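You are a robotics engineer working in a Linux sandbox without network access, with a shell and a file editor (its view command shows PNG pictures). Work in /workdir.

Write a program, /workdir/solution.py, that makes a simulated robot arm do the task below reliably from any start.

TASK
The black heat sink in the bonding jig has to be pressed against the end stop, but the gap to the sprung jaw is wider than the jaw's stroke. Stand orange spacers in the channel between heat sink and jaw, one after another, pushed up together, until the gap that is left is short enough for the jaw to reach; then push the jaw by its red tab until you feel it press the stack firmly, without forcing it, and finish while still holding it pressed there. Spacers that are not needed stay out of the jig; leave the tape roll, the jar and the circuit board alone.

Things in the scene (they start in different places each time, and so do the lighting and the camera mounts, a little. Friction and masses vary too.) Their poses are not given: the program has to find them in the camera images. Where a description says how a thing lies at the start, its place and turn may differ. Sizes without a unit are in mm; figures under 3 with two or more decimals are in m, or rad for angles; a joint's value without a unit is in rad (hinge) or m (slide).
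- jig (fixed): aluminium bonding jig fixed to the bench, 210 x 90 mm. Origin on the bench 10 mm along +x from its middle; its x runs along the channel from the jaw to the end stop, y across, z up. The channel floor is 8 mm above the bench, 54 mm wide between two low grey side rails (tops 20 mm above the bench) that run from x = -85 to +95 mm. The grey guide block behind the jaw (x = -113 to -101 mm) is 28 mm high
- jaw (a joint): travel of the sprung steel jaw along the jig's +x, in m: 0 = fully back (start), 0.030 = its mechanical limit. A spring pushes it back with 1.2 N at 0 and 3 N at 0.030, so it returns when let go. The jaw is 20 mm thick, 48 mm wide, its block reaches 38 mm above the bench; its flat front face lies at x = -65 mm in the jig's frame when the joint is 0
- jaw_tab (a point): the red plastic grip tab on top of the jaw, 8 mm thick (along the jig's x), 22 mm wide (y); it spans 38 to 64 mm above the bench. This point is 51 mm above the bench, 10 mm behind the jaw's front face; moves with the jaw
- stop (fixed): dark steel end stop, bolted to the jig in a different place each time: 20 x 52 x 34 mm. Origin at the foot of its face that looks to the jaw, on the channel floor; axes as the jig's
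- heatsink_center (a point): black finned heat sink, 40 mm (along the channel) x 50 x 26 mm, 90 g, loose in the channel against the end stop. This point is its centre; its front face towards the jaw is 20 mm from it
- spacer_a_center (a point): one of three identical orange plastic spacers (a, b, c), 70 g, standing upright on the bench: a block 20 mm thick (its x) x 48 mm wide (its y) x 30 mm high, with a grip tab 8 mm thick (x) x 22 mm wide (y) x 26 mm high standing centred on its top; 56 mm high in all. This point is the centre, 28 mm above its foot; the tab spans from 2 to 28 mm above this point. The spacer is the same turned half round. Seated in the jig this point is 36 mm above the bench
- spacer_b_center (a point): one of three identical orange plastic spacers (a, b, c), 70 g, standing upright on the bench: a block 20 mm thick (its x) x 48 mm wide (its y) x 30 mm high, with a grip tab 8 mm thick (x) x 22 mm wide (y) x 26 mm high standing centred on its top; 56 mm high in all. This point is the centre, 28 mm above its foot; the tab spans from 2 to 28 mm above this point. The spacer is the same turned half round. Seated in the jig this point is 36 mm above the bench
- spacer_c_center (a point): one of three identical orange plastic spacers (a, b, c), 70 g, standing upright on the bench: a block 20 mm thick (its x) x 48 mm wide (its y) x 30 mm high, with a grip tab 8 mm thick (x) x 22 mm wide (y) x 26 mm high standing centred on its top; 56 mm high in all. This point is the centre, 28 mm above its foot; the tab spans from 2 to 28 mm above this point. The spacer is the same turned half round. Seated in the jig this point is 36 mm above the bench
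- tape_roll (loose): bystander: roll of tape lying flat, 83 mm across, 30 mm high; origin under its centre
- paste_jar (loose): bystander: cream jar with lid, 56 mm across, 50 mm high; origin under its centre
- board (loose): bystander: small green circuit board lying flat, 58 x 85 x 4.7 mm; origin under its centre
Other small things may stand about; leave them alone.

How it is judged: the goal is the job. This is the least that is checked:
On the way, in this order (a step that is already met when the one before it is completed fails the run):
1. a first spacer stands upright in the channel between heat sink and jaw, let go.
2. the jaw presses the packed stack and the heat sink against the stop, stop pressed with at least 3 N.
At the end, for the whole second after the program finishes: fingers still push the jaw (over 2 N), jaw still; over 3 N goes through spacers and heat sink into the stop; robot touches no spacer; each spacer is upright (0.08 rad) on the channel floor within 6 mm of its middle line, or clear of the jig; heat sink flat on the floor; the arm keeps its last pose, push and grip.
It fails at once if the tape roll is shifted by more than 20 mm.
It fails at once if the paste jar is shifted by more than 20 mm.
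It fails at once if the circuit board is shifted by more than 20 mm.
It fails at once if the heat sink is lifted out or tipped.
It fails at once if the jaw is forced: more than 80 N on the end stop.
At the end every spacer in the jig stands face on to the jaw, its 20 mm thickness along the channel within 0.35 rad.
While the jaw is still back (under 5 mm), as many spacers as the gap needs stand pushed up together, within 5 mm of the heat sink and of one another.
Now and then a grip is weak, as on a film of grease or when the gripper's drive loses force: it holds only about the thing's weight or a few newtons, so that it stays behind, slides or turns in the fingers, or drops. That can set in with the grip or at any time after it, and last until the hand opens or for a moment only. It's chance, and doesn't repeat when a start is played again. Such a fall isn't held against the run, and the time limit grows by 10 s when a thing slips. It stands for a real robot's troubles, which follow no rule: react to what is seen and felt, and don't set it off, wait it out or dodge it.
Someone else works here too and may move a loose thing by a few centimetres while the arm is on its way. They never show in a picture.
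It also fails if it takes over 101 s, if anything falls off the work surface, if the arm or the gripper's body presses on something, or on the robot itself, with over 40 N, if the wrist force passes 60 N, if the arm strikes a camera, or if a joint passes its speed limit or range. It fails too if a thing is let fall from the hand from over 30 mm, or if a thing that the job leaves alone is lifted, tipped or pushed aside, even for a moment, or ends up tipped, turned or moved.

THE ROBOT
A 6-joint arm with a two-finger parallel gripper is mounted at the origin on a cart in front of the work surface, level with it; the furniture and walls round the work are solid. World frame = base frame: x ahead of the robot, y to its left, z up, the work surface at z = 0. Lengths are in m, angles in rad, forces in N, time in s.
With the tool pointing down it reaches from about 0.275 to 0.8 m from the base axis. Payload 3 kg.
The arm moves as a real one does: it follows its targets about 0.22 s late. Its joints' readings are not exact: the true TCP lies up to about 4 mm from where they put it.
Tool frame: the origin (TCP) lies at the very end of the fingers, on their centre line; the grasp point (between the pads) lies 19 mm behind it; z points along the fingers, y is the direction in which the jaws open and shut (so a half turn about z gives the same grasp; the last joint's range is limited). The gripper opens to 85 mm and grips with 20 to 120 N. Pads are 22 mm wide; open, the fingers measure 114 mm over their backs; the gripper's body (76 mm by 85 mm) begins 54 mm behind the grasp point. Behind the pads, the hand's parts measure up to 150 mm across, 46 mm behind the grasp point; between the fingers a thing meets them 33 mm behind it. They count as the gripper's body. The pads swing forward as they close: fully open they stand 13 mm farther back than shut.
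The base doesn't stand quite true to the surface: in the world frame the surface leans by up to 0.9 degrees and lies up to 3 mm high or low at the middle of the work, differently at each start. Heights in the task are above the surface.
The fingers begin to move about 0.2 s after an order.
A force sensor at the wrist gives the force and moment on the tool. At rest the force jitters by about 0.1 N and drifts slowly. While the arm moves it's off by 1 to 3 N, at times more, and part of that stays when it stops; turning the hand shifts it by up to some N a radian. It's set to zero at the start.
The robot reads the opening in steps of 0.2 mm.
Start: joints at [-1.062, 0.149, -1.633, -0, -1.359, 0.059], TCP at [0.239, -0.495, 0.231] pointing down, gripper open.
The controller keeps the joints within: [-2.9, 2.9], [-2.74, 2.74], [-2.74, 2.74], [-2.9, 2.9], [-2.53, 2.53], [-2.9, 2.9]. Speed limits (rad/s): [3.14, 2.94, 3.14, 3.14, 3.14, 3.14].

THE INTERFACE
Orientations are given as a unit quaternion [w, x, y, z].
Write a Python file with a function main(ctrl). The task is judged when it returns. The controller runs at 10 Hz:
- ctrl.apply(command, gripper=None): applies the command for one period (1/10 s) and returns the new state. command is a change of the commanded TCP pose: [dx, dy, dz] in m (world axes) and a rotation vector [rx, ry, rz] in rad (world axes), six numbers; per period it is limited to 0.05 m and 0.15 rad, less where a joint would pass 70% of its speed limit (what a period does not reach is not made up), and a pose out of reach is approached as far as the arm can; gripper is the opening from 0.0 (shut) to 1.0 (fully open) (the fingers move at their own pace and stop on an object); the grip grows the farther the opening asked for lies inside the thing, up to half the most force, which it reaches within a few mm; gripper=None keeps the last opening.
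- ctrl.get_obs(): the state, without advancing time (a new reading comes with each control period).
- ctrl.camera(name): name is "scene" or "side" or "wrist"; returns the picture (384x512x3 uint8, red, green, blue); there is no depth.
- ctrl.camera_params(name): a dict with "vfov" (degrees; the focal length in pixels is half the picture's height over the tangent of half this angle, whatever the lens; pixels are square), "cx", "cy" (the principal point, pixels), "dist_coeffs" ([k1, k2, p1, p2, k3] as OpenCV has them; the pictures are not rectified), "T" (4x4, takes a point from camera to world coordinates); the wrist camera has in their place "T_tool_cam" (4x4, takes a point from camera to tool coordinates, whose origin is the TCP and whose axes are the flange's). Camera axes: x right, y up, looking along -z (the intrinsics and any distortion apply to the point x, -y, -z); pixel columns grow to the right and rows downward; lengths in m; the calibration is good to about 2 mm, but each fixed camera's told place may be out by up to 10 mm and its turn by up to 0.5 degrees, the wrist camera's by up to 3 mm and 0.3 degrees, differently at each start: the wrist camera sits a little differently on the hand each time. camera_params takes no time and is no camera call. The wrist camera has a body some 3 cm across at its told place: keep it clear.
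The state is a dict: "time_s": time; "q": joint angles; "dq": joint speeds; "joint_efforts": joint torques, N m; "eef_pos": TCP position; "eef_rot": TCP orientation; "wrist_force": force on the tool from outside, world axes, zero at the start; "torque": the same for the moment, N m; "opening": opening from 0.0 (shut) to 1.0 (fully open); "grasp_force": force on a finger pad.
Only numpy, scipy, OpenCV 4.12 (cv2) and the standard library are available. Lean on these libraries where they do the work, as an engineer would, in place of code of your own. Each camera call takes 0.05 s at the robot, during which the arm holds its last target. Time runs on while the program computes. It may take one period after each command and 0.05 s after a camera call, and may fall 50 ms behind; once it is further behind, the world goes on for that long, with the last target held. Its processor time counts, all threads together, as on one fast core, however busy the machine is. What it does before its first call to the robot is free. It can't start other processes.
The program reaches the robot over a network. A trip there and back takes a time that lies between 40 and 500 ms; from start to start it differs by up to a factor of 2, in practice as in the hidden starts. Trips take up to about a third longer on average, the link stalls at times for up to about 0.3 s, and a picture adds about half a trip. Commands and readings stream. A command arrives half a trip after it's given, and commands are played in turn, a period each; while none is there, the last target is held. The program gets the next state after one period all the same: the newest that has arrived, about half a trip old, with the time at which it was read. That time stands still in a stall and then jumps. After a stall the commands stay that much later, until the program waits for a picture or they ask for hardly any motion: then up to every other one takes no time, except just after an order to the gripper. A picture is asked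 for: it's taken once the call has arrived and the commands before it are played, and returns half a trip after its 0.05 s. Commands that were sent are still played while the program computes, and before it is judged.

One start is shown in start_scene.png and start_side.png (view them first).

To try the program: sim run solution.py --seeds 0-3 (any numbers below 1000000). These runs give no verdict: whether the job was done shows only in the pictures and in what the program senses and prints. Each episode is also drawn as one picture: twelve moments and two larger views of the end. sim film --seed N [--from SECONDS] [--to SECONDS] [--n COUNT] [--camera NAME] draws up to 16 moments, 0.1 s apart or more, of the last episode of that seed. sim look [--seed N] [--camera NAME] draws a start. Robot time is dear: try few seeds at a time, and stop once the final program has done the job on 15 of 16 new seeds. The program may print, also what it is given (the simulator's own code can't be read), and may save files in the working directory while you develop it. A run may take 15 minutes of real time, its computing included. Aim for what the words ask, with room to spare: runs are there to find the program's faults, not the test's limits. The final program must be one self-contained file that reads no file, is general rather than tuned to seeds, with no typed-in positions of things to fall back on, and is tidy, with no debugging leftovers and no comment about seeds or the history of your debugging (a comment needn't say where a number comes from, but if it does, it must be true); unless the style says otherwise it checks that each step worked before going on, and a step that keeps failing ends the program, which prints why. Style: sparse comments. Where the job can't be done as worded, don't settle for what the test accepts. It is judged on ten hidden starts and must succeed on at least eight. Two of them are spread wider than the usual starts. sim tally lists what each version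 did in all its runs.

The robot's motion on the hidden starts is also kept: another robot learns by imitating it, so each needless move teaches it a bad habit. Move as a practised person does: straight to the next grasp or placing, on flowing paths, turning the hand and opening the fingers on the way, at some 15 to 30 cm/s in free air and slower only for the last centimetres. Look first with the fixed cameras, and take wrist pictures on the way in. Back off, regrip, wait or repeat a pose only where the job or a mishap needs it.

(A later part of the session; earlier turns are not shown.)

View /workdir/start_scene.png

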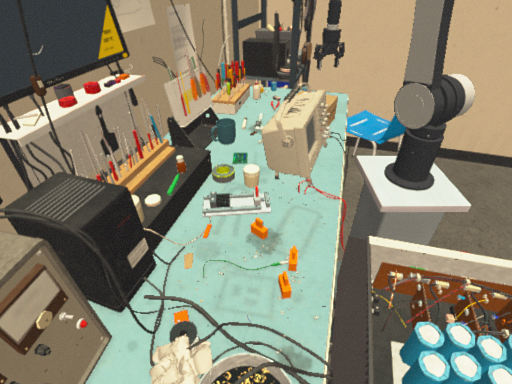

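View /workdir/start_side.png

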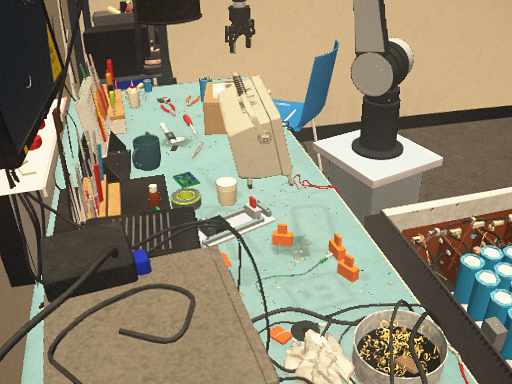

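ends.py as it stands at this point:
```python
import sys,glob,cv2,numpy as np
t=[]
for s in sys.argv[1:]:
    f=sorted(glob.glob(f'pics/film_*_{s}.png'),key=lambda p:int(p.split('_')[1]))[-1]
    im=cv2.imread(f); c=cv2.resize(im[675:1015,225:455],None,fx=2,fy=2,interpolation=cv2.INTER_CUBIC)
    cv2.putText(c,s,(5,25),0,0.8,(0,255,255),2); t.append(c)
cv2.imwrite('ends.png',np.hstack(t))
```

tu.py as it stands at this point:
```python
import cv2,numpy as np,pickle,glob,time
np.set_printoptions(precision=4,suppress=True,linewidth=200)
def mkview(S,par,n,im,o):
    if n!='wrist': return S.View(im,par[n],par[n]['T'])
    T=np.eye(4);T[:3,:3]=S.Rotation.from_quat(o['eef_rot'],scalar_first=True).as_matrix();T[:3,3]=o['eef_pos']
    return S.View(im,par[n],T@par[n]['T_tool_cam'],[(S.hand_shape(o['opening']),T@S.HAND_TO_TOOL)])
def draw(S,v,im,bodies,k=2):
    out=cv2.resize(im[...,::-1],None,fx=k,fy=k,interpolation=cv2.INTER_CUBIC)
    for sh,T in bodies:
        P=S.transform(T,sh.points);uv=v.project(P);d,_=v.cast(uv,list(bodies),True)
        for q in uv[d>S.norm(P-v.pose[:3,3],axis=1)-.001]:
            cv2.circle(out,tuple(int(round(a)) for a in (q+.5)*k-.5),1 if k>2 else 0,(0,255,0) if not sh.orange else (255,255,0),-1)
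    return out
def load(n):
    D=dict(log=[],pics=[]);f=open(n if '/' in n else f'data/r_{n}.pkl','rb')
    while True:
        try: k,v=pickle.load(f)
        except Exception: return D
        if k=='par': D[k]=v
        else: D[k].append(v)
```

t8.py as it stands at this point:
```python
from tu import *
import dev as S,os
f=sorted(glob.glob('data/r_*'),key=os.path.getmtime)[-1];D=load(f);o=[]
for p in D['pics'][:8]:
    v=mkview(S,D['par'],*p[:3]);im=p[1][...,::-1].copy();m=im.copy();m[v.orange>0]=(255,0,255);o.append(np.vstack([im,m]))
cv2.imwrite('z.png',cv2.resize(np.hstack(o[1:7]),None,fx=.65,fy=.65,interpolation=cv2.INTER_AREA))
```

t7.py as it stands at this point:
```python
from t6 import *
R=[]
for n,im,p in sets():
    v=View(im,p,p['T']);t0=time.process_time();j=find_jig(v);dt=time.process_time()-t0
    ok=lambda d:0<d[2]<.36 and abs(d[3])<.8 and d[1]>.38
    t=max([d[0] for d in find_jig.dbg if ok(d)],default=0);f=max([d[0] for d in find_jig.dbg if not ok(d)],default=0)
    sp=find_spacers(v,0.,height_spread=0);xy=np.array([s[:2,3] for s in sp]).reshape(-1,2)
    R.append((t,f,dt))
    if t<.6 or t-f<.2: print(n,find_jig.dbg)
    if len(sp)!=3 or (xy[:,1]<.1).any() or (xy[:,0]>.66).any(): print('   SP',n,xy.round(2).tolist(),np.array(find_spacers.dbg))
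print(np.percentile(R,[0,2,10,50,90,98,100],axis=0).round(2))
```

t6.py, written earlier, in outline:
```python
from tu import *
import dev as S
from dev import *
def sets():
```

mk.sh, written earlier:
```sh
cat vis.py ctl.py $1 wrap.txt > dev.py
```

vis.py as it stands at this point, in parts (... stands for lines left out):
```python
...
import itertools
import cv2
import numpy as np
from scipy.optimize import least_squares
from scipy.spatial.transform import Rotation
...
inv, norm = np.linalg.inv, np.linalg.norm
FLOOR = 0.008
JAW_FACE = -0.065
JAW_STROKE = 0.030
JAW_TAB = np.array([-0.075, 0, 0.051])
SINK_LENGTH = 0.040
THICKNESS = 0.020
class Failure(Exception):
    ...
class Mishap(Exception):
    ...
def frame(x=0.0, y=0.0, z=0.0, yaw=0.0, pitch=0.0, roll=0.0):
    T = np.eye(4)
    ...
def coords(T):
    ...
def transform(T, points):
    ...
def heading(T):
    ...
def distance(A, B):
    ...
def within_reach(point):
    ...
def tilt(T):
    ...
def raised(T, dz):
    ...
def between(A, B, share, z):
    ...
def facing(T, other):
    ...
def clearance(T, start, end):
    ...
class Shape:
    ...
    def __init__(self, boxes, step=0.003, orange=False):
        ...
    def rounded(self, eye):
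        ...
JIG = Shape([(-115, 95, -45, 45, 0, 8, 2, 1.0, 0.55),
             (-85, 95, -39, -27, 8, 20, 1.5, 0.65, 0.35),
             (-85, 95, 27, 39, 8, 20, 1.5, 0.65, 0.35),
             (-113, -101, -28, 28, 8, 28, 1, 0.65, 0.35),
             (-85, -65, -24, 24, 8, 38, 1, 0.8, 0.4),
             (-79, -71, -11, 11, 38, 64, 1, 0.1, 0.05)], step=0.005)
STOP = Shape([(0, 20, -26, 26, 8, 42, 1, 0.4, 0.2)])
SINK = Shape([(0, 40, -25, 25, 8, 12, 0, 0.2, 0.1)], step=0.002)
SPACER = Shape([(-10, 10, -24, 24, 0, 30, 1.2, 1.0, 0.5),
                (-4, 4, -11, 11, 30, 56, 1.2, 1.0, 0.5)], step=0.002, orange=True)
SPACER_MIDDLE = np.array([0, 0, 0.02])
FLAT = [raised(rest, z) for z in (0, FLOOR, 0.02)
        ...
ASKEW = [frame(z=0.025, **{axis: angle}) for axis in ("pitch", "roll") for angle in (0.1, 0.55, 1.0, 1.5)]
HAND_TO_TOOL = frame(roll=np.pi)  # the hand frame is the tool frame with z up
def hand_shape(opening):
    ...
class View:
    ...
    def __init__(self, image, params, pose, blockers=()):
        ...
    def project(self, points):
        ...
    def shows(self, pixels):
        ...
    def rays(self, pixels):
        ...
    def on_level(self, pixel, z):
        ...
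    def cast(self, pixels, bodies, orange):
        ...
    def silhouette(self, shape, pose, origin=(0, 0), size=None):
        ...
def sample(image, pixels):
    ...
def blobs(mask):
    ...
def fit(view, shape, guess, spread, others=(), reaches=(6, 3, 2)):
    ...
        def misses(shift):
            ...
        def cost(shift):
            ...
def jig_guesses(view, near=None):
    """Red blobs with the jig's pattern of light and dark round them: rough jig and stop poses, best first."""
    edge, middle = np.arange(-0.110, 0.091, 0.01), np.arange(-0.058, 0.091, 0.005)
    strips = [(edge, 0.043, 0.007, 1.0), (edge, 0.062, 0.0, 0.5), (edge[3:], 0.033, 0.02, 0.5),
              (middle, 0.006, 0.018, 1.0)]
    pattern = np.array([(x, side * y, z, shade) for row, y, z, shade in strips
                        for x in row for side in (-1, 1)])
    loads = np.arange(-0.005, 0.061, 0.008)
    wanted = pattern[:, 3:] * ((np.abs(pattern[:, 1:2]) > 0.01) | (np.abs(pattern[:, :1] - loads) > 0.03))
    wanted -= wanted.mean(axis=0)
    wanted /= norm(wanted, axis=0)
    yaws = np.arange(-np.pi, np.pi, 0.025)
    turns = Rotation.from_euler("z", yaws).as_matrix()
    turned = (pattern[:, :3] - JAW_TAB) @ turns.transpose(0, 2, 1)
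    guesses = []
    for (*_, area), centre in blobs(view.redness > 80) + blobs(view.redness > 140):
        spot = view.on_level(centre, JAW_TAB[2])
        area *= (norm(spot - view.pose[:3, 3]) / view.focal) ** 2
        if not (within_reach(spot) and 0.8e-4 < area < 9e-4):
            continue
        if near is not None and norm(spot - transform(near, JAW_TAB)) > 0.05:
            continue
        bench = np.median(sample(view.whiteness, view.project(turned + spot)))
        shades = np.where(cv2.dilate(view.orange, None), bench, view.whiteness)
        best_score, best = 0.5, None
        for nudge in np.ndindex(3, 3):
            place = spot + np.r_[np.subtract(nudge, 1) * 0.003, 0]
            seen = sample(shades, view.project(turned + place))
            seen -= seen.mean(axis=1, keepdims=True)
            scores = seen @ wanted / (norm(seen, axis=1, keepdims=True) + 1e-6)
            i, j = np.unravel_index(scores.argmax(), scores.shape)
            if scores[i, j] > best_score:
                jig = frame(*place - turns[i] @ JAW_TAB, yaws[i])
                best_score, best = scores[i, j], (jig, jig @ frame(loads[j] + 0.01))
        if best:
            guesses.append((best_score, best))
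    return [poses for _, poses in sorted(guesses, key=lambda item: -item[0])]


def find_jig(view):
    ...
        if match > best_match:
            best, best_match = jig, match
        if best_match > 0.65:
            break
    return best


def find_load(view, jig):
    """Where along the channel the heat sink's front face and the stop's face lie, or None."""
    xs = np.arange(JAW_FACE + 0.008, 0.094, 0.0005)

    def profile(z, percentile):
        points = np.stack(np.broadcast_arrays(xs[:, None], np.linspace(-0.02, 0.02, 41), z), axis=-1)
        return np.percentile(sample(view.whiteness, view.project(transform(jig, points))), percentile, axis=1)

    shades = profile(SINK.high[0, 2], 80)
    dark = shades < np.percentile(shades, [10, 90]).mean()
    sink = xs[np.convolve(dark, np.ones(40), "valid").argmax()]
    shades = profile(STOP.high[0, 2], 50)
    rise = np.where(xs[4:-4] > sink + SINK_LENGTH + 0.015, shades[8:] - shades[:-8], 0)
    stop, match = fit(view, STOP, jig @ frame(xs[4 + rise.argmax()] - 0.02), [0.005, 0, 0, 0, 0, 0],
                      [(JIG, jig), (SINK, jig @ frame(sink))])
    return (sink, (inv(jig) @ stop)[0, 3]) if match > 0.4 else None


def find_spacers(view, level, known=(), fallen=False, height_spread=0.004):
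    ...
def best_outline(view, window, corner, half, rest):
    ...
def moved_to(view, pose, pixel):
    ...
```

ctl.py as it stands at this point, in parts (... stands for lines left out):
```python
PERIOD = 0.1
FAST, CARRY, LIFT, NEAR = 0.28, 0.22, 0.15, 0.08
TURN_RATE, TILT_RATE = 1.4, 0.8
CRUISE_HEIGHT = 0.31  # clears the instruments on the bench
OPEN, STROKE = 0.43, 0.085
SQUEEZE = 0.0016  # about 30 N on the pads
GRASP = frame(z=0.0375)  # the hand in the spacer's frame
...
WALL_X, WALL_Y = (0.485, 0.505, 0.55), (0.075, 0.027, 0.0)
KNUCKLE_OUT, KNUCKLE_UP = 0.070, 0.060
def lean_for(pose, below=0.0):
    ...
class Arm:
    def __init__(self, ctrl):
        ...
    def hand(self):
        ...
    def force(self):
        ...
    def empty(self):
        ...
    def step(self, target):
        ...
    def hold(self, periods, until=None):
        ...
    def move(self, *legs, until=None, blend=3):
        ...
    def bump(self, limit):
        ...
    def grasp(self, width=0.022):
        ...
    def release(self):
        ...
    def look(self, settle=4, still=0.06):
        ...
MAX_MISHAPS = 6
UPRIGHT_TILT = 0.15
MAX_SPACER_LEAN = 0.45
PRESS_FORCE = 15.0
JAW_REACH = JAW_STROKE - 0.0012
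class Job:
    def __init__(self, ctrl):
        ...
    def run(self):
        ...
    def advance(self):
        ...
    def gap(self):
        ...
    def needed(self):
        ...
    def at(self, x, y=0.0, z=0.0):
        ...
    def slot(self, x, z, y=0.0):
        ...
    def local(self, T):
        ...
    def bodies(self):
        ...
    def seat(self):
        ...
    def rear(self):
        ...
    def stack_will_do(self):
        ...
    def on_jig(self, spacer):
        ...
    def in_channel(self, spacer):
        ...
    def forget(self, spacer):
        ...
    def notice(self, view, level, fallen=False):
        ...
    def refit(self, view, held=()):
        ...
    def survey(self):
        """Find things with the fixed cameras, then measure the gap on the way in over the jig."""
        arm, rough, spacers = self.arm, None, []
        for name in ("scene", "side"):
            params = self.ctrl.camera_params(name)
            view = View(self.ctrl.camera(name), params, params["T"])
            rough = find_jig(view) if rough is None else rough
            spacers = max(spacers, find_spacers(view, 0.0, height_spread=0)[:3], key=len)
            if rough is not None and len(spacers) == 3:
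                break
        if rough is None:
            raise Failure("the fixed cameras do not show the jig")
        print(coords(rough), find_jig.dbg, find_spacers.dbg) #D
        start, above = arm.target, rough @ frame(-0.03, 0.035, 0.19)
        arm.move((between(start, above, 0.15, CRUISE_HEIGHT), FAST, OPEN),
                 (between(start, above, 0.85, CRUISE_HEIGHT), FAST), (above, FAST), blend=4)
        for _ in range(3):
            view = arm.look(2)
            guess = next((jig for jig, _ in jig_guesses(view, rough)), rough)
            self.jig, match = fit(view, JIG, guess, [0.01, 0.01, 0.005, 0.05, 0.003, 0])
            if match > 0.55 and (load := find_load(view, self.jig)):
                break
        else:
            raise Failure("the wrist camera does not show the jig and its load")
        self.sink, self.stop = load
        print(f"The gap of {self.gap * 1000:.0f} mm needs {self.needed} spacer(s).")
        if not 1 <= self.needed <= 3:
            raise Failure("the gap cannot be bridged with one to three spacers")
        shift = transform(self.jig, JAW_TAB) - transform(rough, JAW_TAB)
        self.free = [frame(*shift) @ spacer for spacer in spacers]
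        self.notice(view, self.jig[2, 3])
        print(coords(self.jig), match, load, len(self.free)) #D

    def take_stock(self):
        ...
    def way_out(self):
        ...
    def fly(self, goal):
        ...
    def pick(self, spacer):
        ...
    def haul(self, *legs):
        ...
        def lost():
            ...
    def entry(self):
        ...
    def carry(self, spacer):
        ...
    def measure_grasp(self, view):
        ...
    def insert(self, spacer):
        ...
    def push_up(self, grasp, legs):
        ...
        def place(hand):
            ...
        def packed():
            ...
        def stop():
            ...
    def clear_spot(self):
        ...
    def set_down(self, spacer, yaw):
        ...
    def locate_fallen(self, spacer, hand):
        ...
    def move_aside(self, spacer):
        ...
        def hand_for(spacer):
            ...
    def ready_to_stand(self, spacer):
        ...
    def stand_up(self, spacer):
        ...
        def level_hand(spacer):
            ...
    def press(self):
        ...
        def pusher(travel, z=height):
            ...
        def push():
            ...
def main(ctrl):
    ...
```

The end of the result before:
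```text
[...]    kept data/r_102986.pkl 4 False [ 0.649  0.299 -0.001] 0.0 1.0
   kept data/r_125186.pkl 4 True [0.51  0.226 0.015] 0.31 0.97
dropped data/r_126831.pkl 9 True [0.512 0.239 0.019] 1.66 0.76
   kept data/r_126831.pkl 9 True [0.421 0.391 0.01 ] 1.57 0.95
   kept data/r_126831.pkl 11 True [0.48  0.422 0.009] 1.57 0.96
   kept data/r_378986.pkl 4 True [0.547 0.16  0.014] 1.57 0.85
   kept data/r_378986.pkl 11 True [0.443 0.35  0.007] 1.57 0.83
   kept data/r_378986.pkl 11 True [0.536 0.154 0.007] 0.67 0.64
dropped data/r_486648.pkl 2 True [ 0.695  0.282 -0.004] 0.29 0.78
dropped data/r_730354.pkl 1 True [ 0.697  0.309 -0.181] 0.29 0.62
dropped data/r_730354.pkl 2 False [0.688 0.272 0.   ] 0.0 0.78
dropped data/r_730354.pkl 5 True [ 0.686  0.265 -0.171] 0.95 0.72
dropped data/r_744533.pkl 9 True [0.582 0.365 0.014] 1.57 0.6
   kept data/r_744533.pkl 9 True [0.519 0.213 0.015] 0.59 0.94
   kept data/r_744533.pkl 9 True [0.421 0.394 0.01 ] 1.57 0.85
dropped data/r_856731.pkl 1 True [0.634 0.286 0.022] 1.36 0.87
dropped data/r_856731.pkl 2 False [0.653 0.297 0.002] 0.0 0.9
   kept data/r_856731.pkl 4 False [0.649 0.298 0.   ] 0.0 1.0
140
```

```bash
cd /workdir && sim run solution.py --seeds 500-503 | grep -v drawn && python3 ends.py 500 501 502 503
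```

View /workdir/ends.png

```text
seed 500: ran (27.8 s, 1.03 s of it while the program computed)
  peaks (forces smoothed over 0.04 s; joint_speed as a share of its limit): {'wrist_N': 21.52, 'joint_speed': 0.46}; upsets: ['spacer_a was moved 22 mm at 5.6 s']
  printed:
    The gap of 56 mm needs 2 spacer(s).
    Holding the jaw against the stack with 17 N.
seed 501: ran (27.5 s, 1.07 s of it while the program computed)
  peaks (forces smoothed over 0.04 s; joint_speed as a share of its limit): {'wrist_N': 25.28, 'joint_speed': 0.43}
  printed:
    The gap of 49 mm needs 2 spacer(s).
    Holding the jaw against the stack with 21 N.
seed 502: ran (36.84 s, 1.15 s of it while the program computed)
  peaks (forces smoothed over 0.04 s; joint_speed as a share of its limit): {'wrist_N': 20.5, 'joint_speed': 0.42}; upsets: ['spacer_a was moved 20 mm at 5.2 s']
  printed:
    The gap of 84 mm needs 3 spacer(s).
    Holding the jaw against the stack with 18 N.
seed 503: ran (34.14 s, 0.88 s of it while the program computed)
  peaks (forces smoothed over 0.04 s; joint_speed as a share of its limit): {'wrist_N': 19.72, 'joint_speed': 0.43}
  printed:
    The gap of 79 mm needs 3 spacer(s).
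    Holding the jaw against the stack with 16 N.
4 run
```

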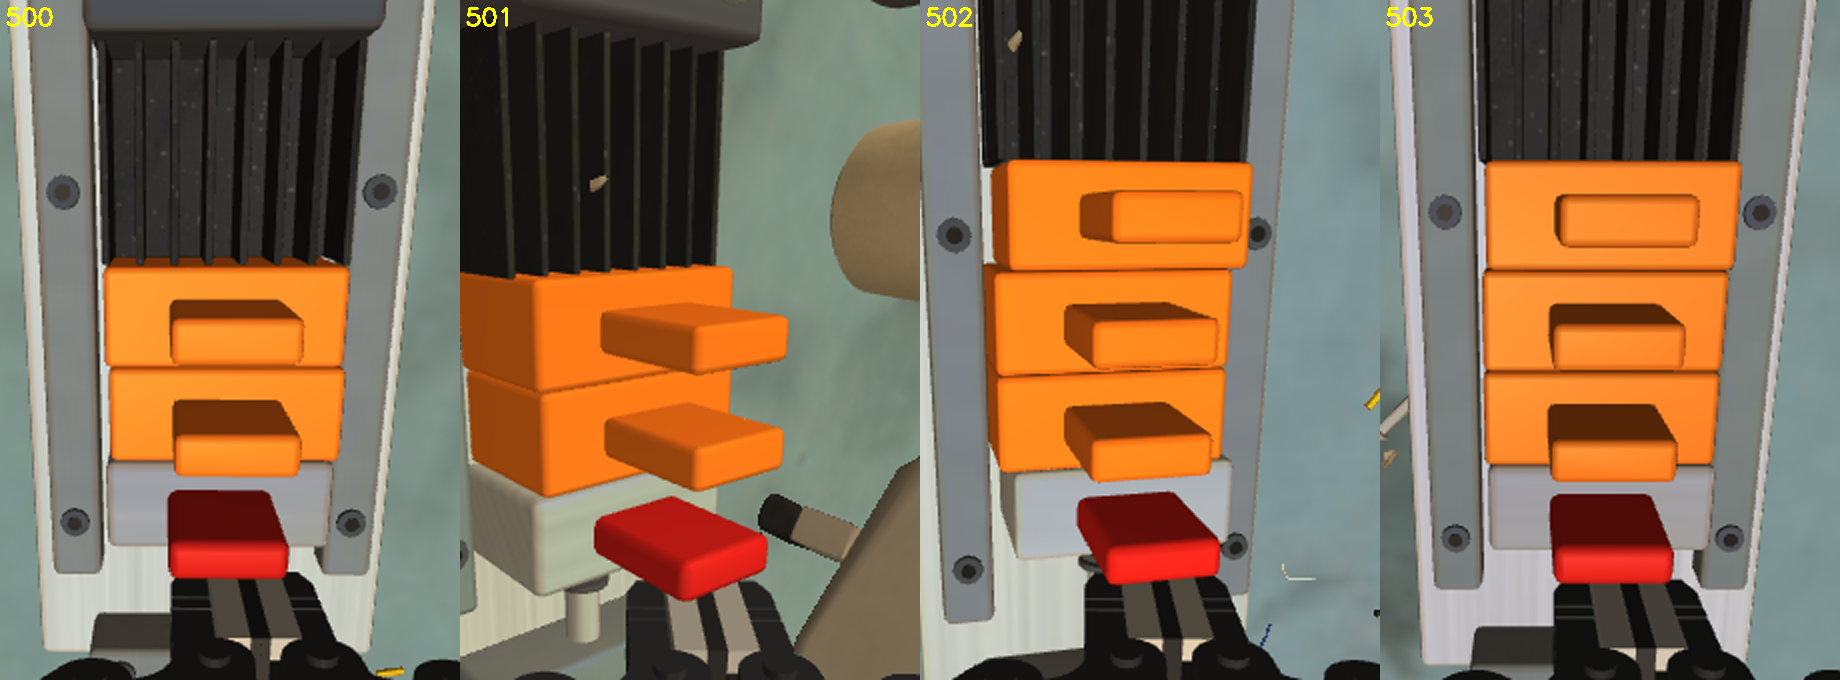

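```bash
cd /workdir && sim run solution.py --seeds 504-507 | grep -v drawn && python3 ends.py 504 505 506 507
```

View /workdir/ends.png

```text
seed 504: ran (19.83 s, 0.99 s of it while the program computed)
  peaks (forces smoothed over 0.04 s; joint_speed as a share of its limit): {'wrist_N': 20.84, 'joint_speed': 0.49}
  printed:
    The gap of 43 mm needs 1 spacer(s).
    Holding the jaw against the stack with 17 N.
seed 505: ran (39.72 s, 1.03 s of it while the program computed)
  peaks (forces smoothed over 0.04 s; joint_speed as a share of its limit): {'wrist_N': 23.26, 'joint_speed': 0.39}
  printed:
    The gap of 73 mm needs 3 spacer(s).
    Mishap: the spacer slipped out of the fingers
    Holding the jaw against the stack with 17 N.
seed 506: ran (28.12 s, 1.07 s of it while the program computed)
  peaks (forces smoothed over 0.04 s; joint_speed as a share of its limit): {'wrist_N': 19.48, 'joint_speed': 0.21}; upsets: ['spacer_a was moved 34 mm at 5.1 s']
  printed:
    The gap of 61 mm needs 2 spacer(s).
    Holding the jaw against the stack with 17 N.
seed 507: ran (19.83 s, 0.8 s of it while the program computed)
  peaks (forces smoothed over 0.04 s; joint_speed as a share of its limit): {'wrist_N': 23.72, 'joint_speed': 0.41}
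  printed:
    The gap of 31 mm needs 1 spacer(s).
    Holding the jaw against the stack with 18 N.
4 run
```

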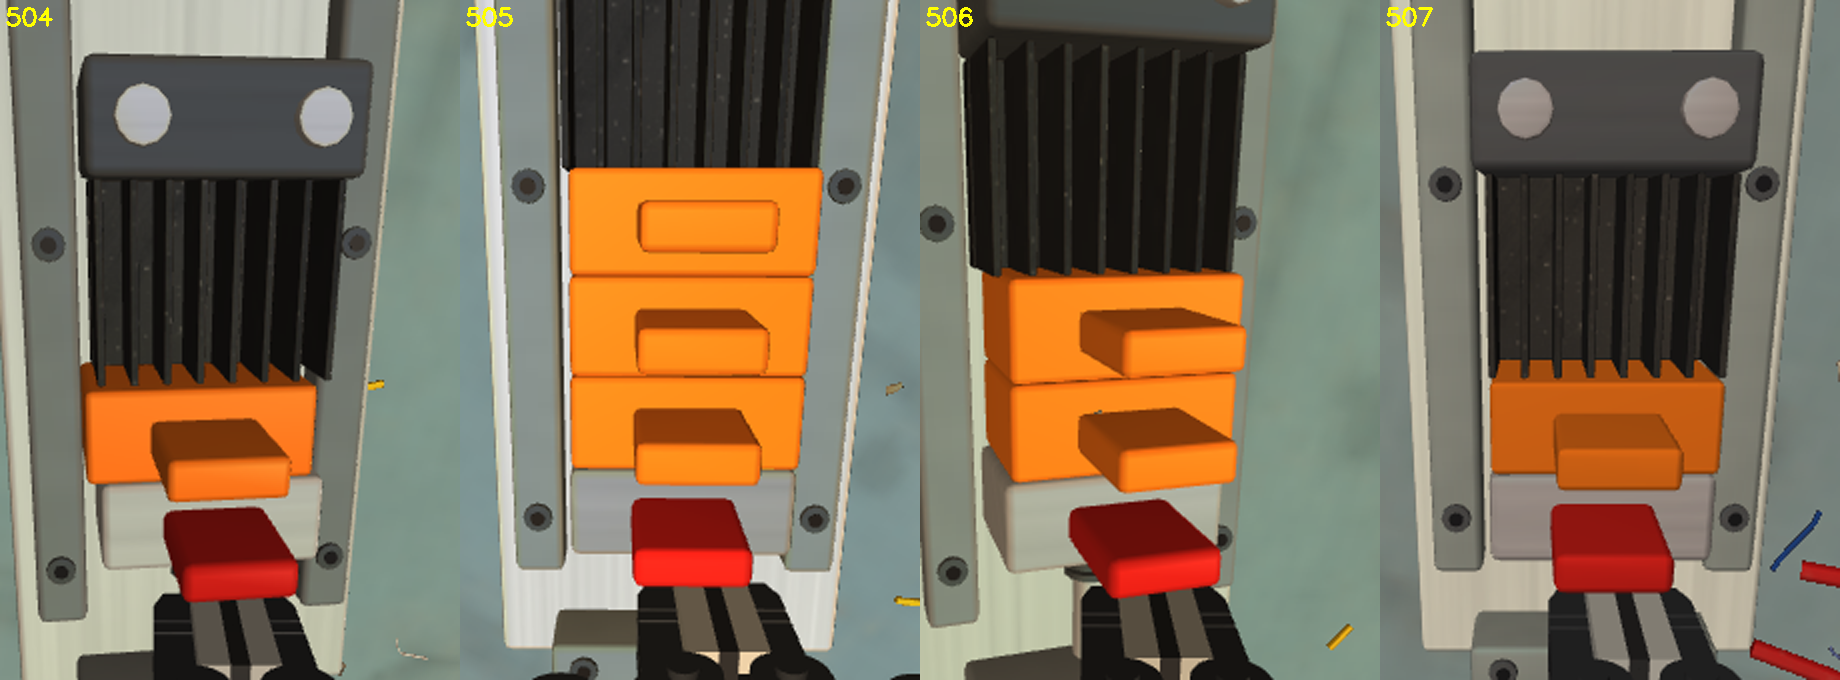

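```bash
cd /workdir && sim run solution.py --seeds 508-511 | grep -v drawn && python3 ends.py 508 509 510 511
```

View /workdir/ends.png

```text
seed 508: ran (20.44 s, 1.02 s of it while the program computed)
  peaks (forces smoothed over 0.04 s; joint_speed as a share of its limit): {'wrist_N': 19.72, 'joint_speed': 0.44}; upsets: ['spacer_a was moved 34 mm at 5.2 s']
  printed:
    The gap of 34 mm needs 1 spacer(s).
    Holding the jaw against the stack with 17 N.
seed 509: ran (6.92 s, 0.92 s of it while the program computed)
  peaks (forces smoothed over 0.04 s; joint_speed as a share of its limit): {'wrist_N': 0.82, 'joint_speed': 0.24}
  printed:
    Stopped: the wrist camera does not show the jig and its load
seed 510: ran (18.78 s, 1.03 s of it while the program computed)
  peaks (forces smoothed over 0.04 s; joint_speed as a share of its limit): {'wrist_N': 18.97, 'joint_speed': 0.43}
  printed:
    The gap of 32 mm needs 1 spacer(s).
    Holding the jaw against the stack with 16 N.
seed 511: ran (28.57 s, 1.02 s of it while the program computed)
  peaks (forces smoothed over 0.04 s; joint_speed as a share of its limit): {'wrist_N': 23.68, 'joint_speed': 0.51}
  printed:
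    The gap of 62 mm needs 2 spacer(s).
    Holding the jaw against the stack with 18 N.
4 run
```

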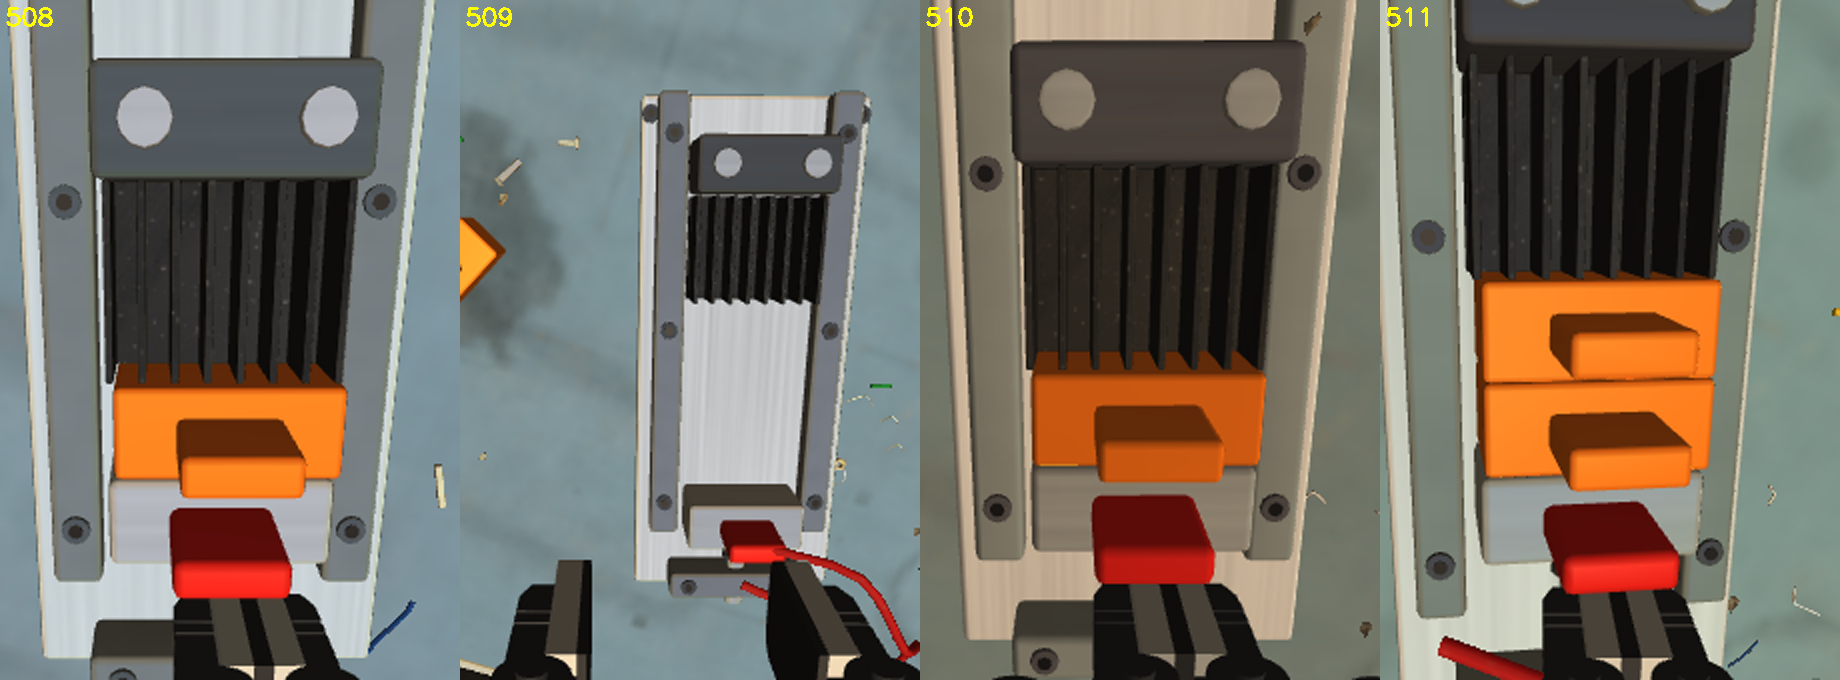

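```bash
cd /workdir && sim run dev.py --seeds 509 | sed 's/np.float64//g'; cat > t8.py <<'E'
from tu import *
import dev as S,os
f=sorted(glob.glob('data/r_*'),key=os.path.getmtime)[-1];D=load(f)
r=S.find_jig(mkview(S,D['par'],*D['pics'][0][:3]));print(S.coords(r))
p=[p for p in D['pics'] if p[0]=='wrist'][0];v=mkview(S,D['par'],*p[:3])
for g in [j for j,_ in S.jig_guesses(v,r)]+[r]:
  for re in [(6,3,2),(16,8,3,2)]:
    j,m=S.fit(v,S.JIG,g,[0.01, 0.01, 0.005, 0.05, 0.003, 0],reaches=re);print(S.coords(g)[:4],re,S.coords(j)[:4],m,S.find_load(v,j))
E
python3 t8.py
```

```text
seed 509: ran (7.02 s, 0.94 s of it while the program computed)
  peaks (forces smoothed over 0.04 s; joint_speed as a share of its limit): {'wrist_N': 0.82, 'joint_speed': 0.24}
  printed:
    0.0 data/r_081673.pkl
    0.8 [0.498  0.1935 0.     0.075  0.     0.    ] [((0.89), (0.5), (0.19), (0.07))] [(0.89), (0.9), (0.98)]
    5.7 Stopped: the wrist camera does not show the jig and its load
seed 509 drawn, picture: /workdir/pics/film_63_509.png
1 run
[0.498  0.1935 0.     0.075  0.     0.    ]
[ 0.4841  0.178  -0.      0.1584] (6, 3, 2) [ 0.4846  0.1786 -0.0042  0.175 ] 0.16783216783216784 None
[ 0.4841  0.178  -0.      0.1584] (16, 8, 3, 2) [ 0.4932  0.1872 -0.0002  0.0729] 0.8181818181818182 (np.float64(0.017500000000000064), np.float64(0.057952117964952476))
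[ 0.4796  0.1779 -0.      0.1834] (6, 3, 2) [0.4767 0.1779 0.0003 0.1918] 0.14628297362110312 None
[ 0.4796  0.1779 -0.      0.1834] (16, 8, 3, 2) [ 0.4743  0.1858 -0.0002  0.0741] 0.6270783847980997 None
[0.498  0.1935 0.     0.075 ] (6, 3, 2) [ 0.4932  0.1872 -0.0002  0.0729] 0.8181818181818182 (np.float64(0.017500000000000064), np.float64(0.05794757619452795))
[0.498  0.1935 0.     0.075 ] (16, 8, 3, 2) [ 0.4932  0.1872 -0.0002  0.0729] 0.8159090909090909 (np.float64(0.017500000000000064), np.float64(0.057948931007730575))
```

```bash
cd /workdir && (for s in $(seq 1000 1259); do f=$(sim look --seed $s --camera scene | sed 's/picture: //'); cp $f looks/scene_$s.png; done); python3 t7.py | sed 's/np.float64//g' | cut -c1-260
cat > t10.py <<'E'
from tu import *
import dev as S
rng=np.random.default_rng(0);SP=[0.01, 0.01, 0.005, 0.05, 0.003, 0];R=[];E=[]
for f in sorted(glob.glob('data/r_*')):
    D=load(f);w=[p for p in D['pics'] if p[0]=='wrist']
    if not w or D['pics'][0][0]!='scene': continue
    r=S.find_jig(mkview(S,D['par'],*D['pics'][0][:3]));v=mkview(S,D['par'],*w[0][:3])
    t,m=max((S.fit(v,S.JIG,g,SP,reaches=(16,8,3,2)) for g in [r]+[j for j,_ in S.jig_guesses(v,r)]),key=lambda a:a[1])
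    if m<.6: print('skip',f,m);continue
    E.append([*S.coords(S.inv(t)@r)[:4],m])
    for _ in range(8):
        g=t@S.frame(*rng.uniform(-1,1,4)*[.02,.02,.006,.08]);row=[]
        t0=time.process_time()
        fs=[S.fit(v,S.JIG,g@S.frame(dx),SP,reaches=(16,8,3,2)) for dx in (0,-.012,.012)]
        dt=time.process_time()-t0
        R.append([S.distance(fs[0][0],t)<.001,S.distance(max(fs,key=lambda a:a[1])[0],t)<.001,max([0]+[m for j,m in fs if S.distance(j,t)>.002]),dt])
print(np.percentile(E,[0,50,100],axis=0));R=np.array(R,float);print(len(R),R.mean(0),R.max(0))
E
python3 t10.py
```

```text
212side [((0.17), (0.46), (-0.53), (-1.88)), ((0.18), (0.46), (-0.53), (-1.88)), ((0.27), (0.42), (0.17), (-0.26)), ((0.12), (0.45), (-0.53), (1.9)), ((0.12), (0.45), (-0.53), (1.89)), ((0.27), (0.42), (0.17), (-0.26))]
   SP looks/scene_1076.png [[0.47, 0.39], [0.5, 0.3], [0.66, 0.26]] [0.89 0.9  0.95]
   SP looks/scene_1162.png [[0.48, 0.39], [0.67, 0.29], [0.44, 0.47]] [0.92 0.95 0.92]
looks/scene_1189.png [((0.55), (0.52), (0.17), (-0.04)), ((0.56), (0.52), (0.17), (-0.04)), ((0.35), (0.35), (-0.64), (-2.77)), ((0.28), (0.38), (-0.64), (-2.92)), ((0.19), (0.29), (0.15), (2.71))]
   SP looks/scene_1190.png [[0.42, 0.34]] [0.92]
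looks/scene_1210.png [((0.58), (0.6), (0.19), (0.31)), ((0.58), (0.6), (0.19), (0.31)), ((0.37), (0.49), (-0.67), (-1.99)), ((0.32), (0.47), (-0.53), (-2.24)), ((0.12), (0.32), (0.18), (2.43))]
   SP looks/scene_359.png [[0.46, 0.32], [0.68, 0.25], [0.62, 0.28]] [0.85 0.76 0.96]
looks/scene_378.png [((0.54), (0.52), (0.21), (-0.19)), ((0.53), (0.52), (0.21), (-0.18)), ((0.25), (0.51), (-0.65), (-1.74)), ((0.33), (0.42), (-0.6), (-2.7))]
looks/scene_45.png [((0.58), (0.53), (0.11), (-0.12)), ((0.58), (0.53), (0.11), (-0.12)), ((0.43), (0.5), (0.11), (-0.05)), ((0.14), (0.3), (0.09), (-2.89)), ((0.11), (0.29), (0.09), (-2.42))]
[[0.27 0.   0.12]
 [0.63 0.   0.19]
 [0.72 0.   0.27]
 [0.84 0.   0.41]
 [0.89 0.   0.53]
 [0.9  0.4  0.61]
 [0.92 0.47 0.74]]
[[-0.0101 -0.0136 -0.0025 -0.0237  0.7414]
 [-0.0002 -0.0087  0.0014 -0.002   0.841 ]
 [ 0.0106  0.011   0.0085  0.006   0.9116]]
184 [0.5326 0.6848 0.3949 0.0995] [1.     1.     0.7053 0.1314]
```

```bash
cd /workdir && python3 - <<'E'
s=open('vis.py').read()
def r(a,b):
    global s
    assert s.count(a)==1,a
    s=s.replace(a,b)
r('''    guesses = []
    for (*_, area), centre in blobs(view.redness > 80) + blobs(view.redness > 140):
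''','''    redness, guesses = view.redness.astype(np.uint8), []
    if near is not None:  # close up, red leads are thin enough to wipe out
        redness = cv2.morphologyEx(redness, cv2.MORPH_OPEN, np.ones((7, 7)))
    for (*_, area), centre in blobs(redness > 80) + blobs(redness > 140):
''')
r('''def find_load(''','''def measure_jig(view, rough):
    """The jig's pose in a close picture, and how well it matches."""
    guesses = [jig for jig, _ in jig_guesses(view, rough)[:1]] + [rough]
    fits = [fit(view, JIG, guess, [0.01, 0.01, 0.005, 0.05, 0.003, 0], reaches=(10, 6, 3, 2)) for guess in guesses]
    return max(fits, key=lambda item: item[1])


def find_load(''')
open('vis.py','w').write(s)
s=open('ctl.py').read()
r('''            guess = next((jig for jig, _ in jig_guesses(view, rough)), rough)
            self.jig, match = fit(view, JIG, guess, [0.01, 0.01, 0.005, 0.05, 0.003, 0])
''','''            self.jig, match = measure_jig(view, rough)
''')
open('ctl.py','w').write(s)
E
sh mk.sh
cat > t10.py <<'E'
from tu import *
import dev as S
rng=np.random.default_rng(0);SP=[0.01, 0.01, 0.005, 0.05, 0.003, 0];R=[]
for f in sorted(glob.glob('data/r_*')):
    D=load(f);w=[p for p in D['pics'] if p[0]=='wrist']
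    if not w or D['pics'][0][0]!='scene': continue
    r=S.find_jig(mkview(S,D['par'],*D['pics'][0][:3]));v=mkview(S,D['par'],*w[0][:3])
    t,m=S.measure_jig(v,r);g=S.jig_guesses(v,r);L=S.find_load(v,t)
    print(f,round(m,2),len(g),S.coords(S.inv(t)@g[0][0])[:4],np.round(L,4))
    c=v.project(S.transform(t,S.JAW_TAB)[None])[0]
    for _ in range(6):
        im=w[0][1].copy();a=c+rng.uniform(-12,12,2);cv2.line(im,tuple(a.astype(int).tolist()),tuple((a+rng.uniform([30,-30],[90,60])).astype(int).tolist()),(190,30,25),4,cv2.LINE_AA)
        v2=mkview(S,D['par'],'wrist',im,w[0][2]);j,m2=S.measure_jig(v2,t@S.frame(*rng.uniform(-1,1,4)*[.02,.02,.006,.08]))
        R.append(S.distance(j,t)<.001)
print(len(R),np.mean(R))
E
python3 t10.py; cat > t8.py <<'E'
from t6 import *
for n,im,p in sets():
    if '1190' in n:
        v=View(im,p,p['T']);sp=find_spacers(v,0.,height_spread=0)
        m=im.copy();m[v.orange>0]=(255,0,255)
        cv2.imwrite('z.png',np.hstack([draw(S,v,i,[(SPACER,s) for s in sp],5)[800:1550,800:1700] for i in (im,m)]))
        for (l,t,w,hh,a),c in blobs(v.orange):
            if within_reach(v.on_level(c,.02)) and a>30: print(c,a,np.percentile(v.warmth[t:t+hh,l:l+w],92))
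E
python3 t8.py
```

View /workdir/z.png

```text
data/r_081673.pkl 0.82 2 [-0.0009 -0.0004  0.0002  0.0105] [0.0175 0.0579]
data/r_102986.pkl 0.9 2 [-0.0032  0.0003  0.0011  0.0085] [-0.0135  0.0272]
data/r_106430.pkl 0.84 2 [-0.0044 -0.0005 -0.0017  0.006 ] [-0.0005  0.0404]
data/r_106598.pkl 0.83 2 [-0.0033  0.0004  0.0014 -0.0018] [-0.0135  0.0274]
data/r_125186.pkl 0.89 2 [-0.0002  0.0005  0.0002  0.0085] [-0.0015  0.0379]
data/r_126831.pkl 0.9 2 [0.0005 0.0004 0.0032 0.0032] [0.0125 0.0531]
data/r_129226.pkl 0.88 2 [ 0.0018  0.      0.006  -0.0108] [-0.0265  0.0139]
data/r_138326.pkl 0.84 2 [ 0.0009 -0.0006 -0.0025 -0.0182] [0.     0.0407]
data/r_138911.pkl 0.79 2 [ 0.0033 -0.0007  0.0015 -0.0093] [-0.01    0.0312]
data/r_164077.pkl 0.85 2 [-0.0044 -0.0011 -0.0024 -0.0058] [-0.013   0.0276]
data/r_176998.pkl 0.74 2 [0.003  0.0003 0.0015 0.0188] [-0.0085  0.0329]
data/r_334577.pkl 0.84 2 [-0.0045 -0.0006 -0.002   0.0059] [0.     0.0405]
data/r_378986.pkl 0.81 2 [ 0.0033 -0.0001  0.003   0.0023] [0.018  0.0583]
data/r_486648.pkl 0.81 2 [ 0.0033 -0.0004  0.0086  0.0151] [-0.022   0.0191]
data/r_488518.pkl 0.77 2 [0.0026 0.0003 0.0019 0.0049] [-0.021   0.0205]
data/r_489845.pkl 0.84 2 [ 0.0002 -0.0002  0.003  -0.0021] [0.012  0.0521]
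data/r_490532.pkl 0.85 2 [ 0.0031 -0.0011  0.0014 -0.0067] [0.001  0.0414]
data/r_730354.pkl 0.87 2 [0.0045 0.0007 0.0056 0.0097] [-0.0145  0.0261]
data/r_744533.pkl 0.91 2 [0.0006 0.0005 0.0031 0.0063] [0.0125 0.0533]
data/r_839487.pkl 0.84 2 [-0.0045 -0.0007 -0.0019  0.0058] [0.     0.0404]
data/r_851193.pkl 0.84 2 [ 0.0021  0.0005 -0.0002  0.0014] [-0.022   0.0187]
data/r_856731.pkl 0.9 2 [-0.0039 -0.0001 -0.0007  0.0095] [-0.0135  0.0268]
data/r_882590.pkl 0.81 2 [ 0.0006 -0.0004  0.0025 -0.0083] [0.0045 0.0449]
138 1.0
[334.1959 108.0103] 97 94.0
[339.6636 234.2909] 110 58.640015
[202.0597 233.403 ] 67 196.0
[302.806  246.2786] 201 213.0
[270.3368 256.1134] 582 208.0
[423.5007 307.5341] 2760 68.0
[493.2918 322.3754] 1220 74.0
[380.4    313.6909] 55 103.0
```

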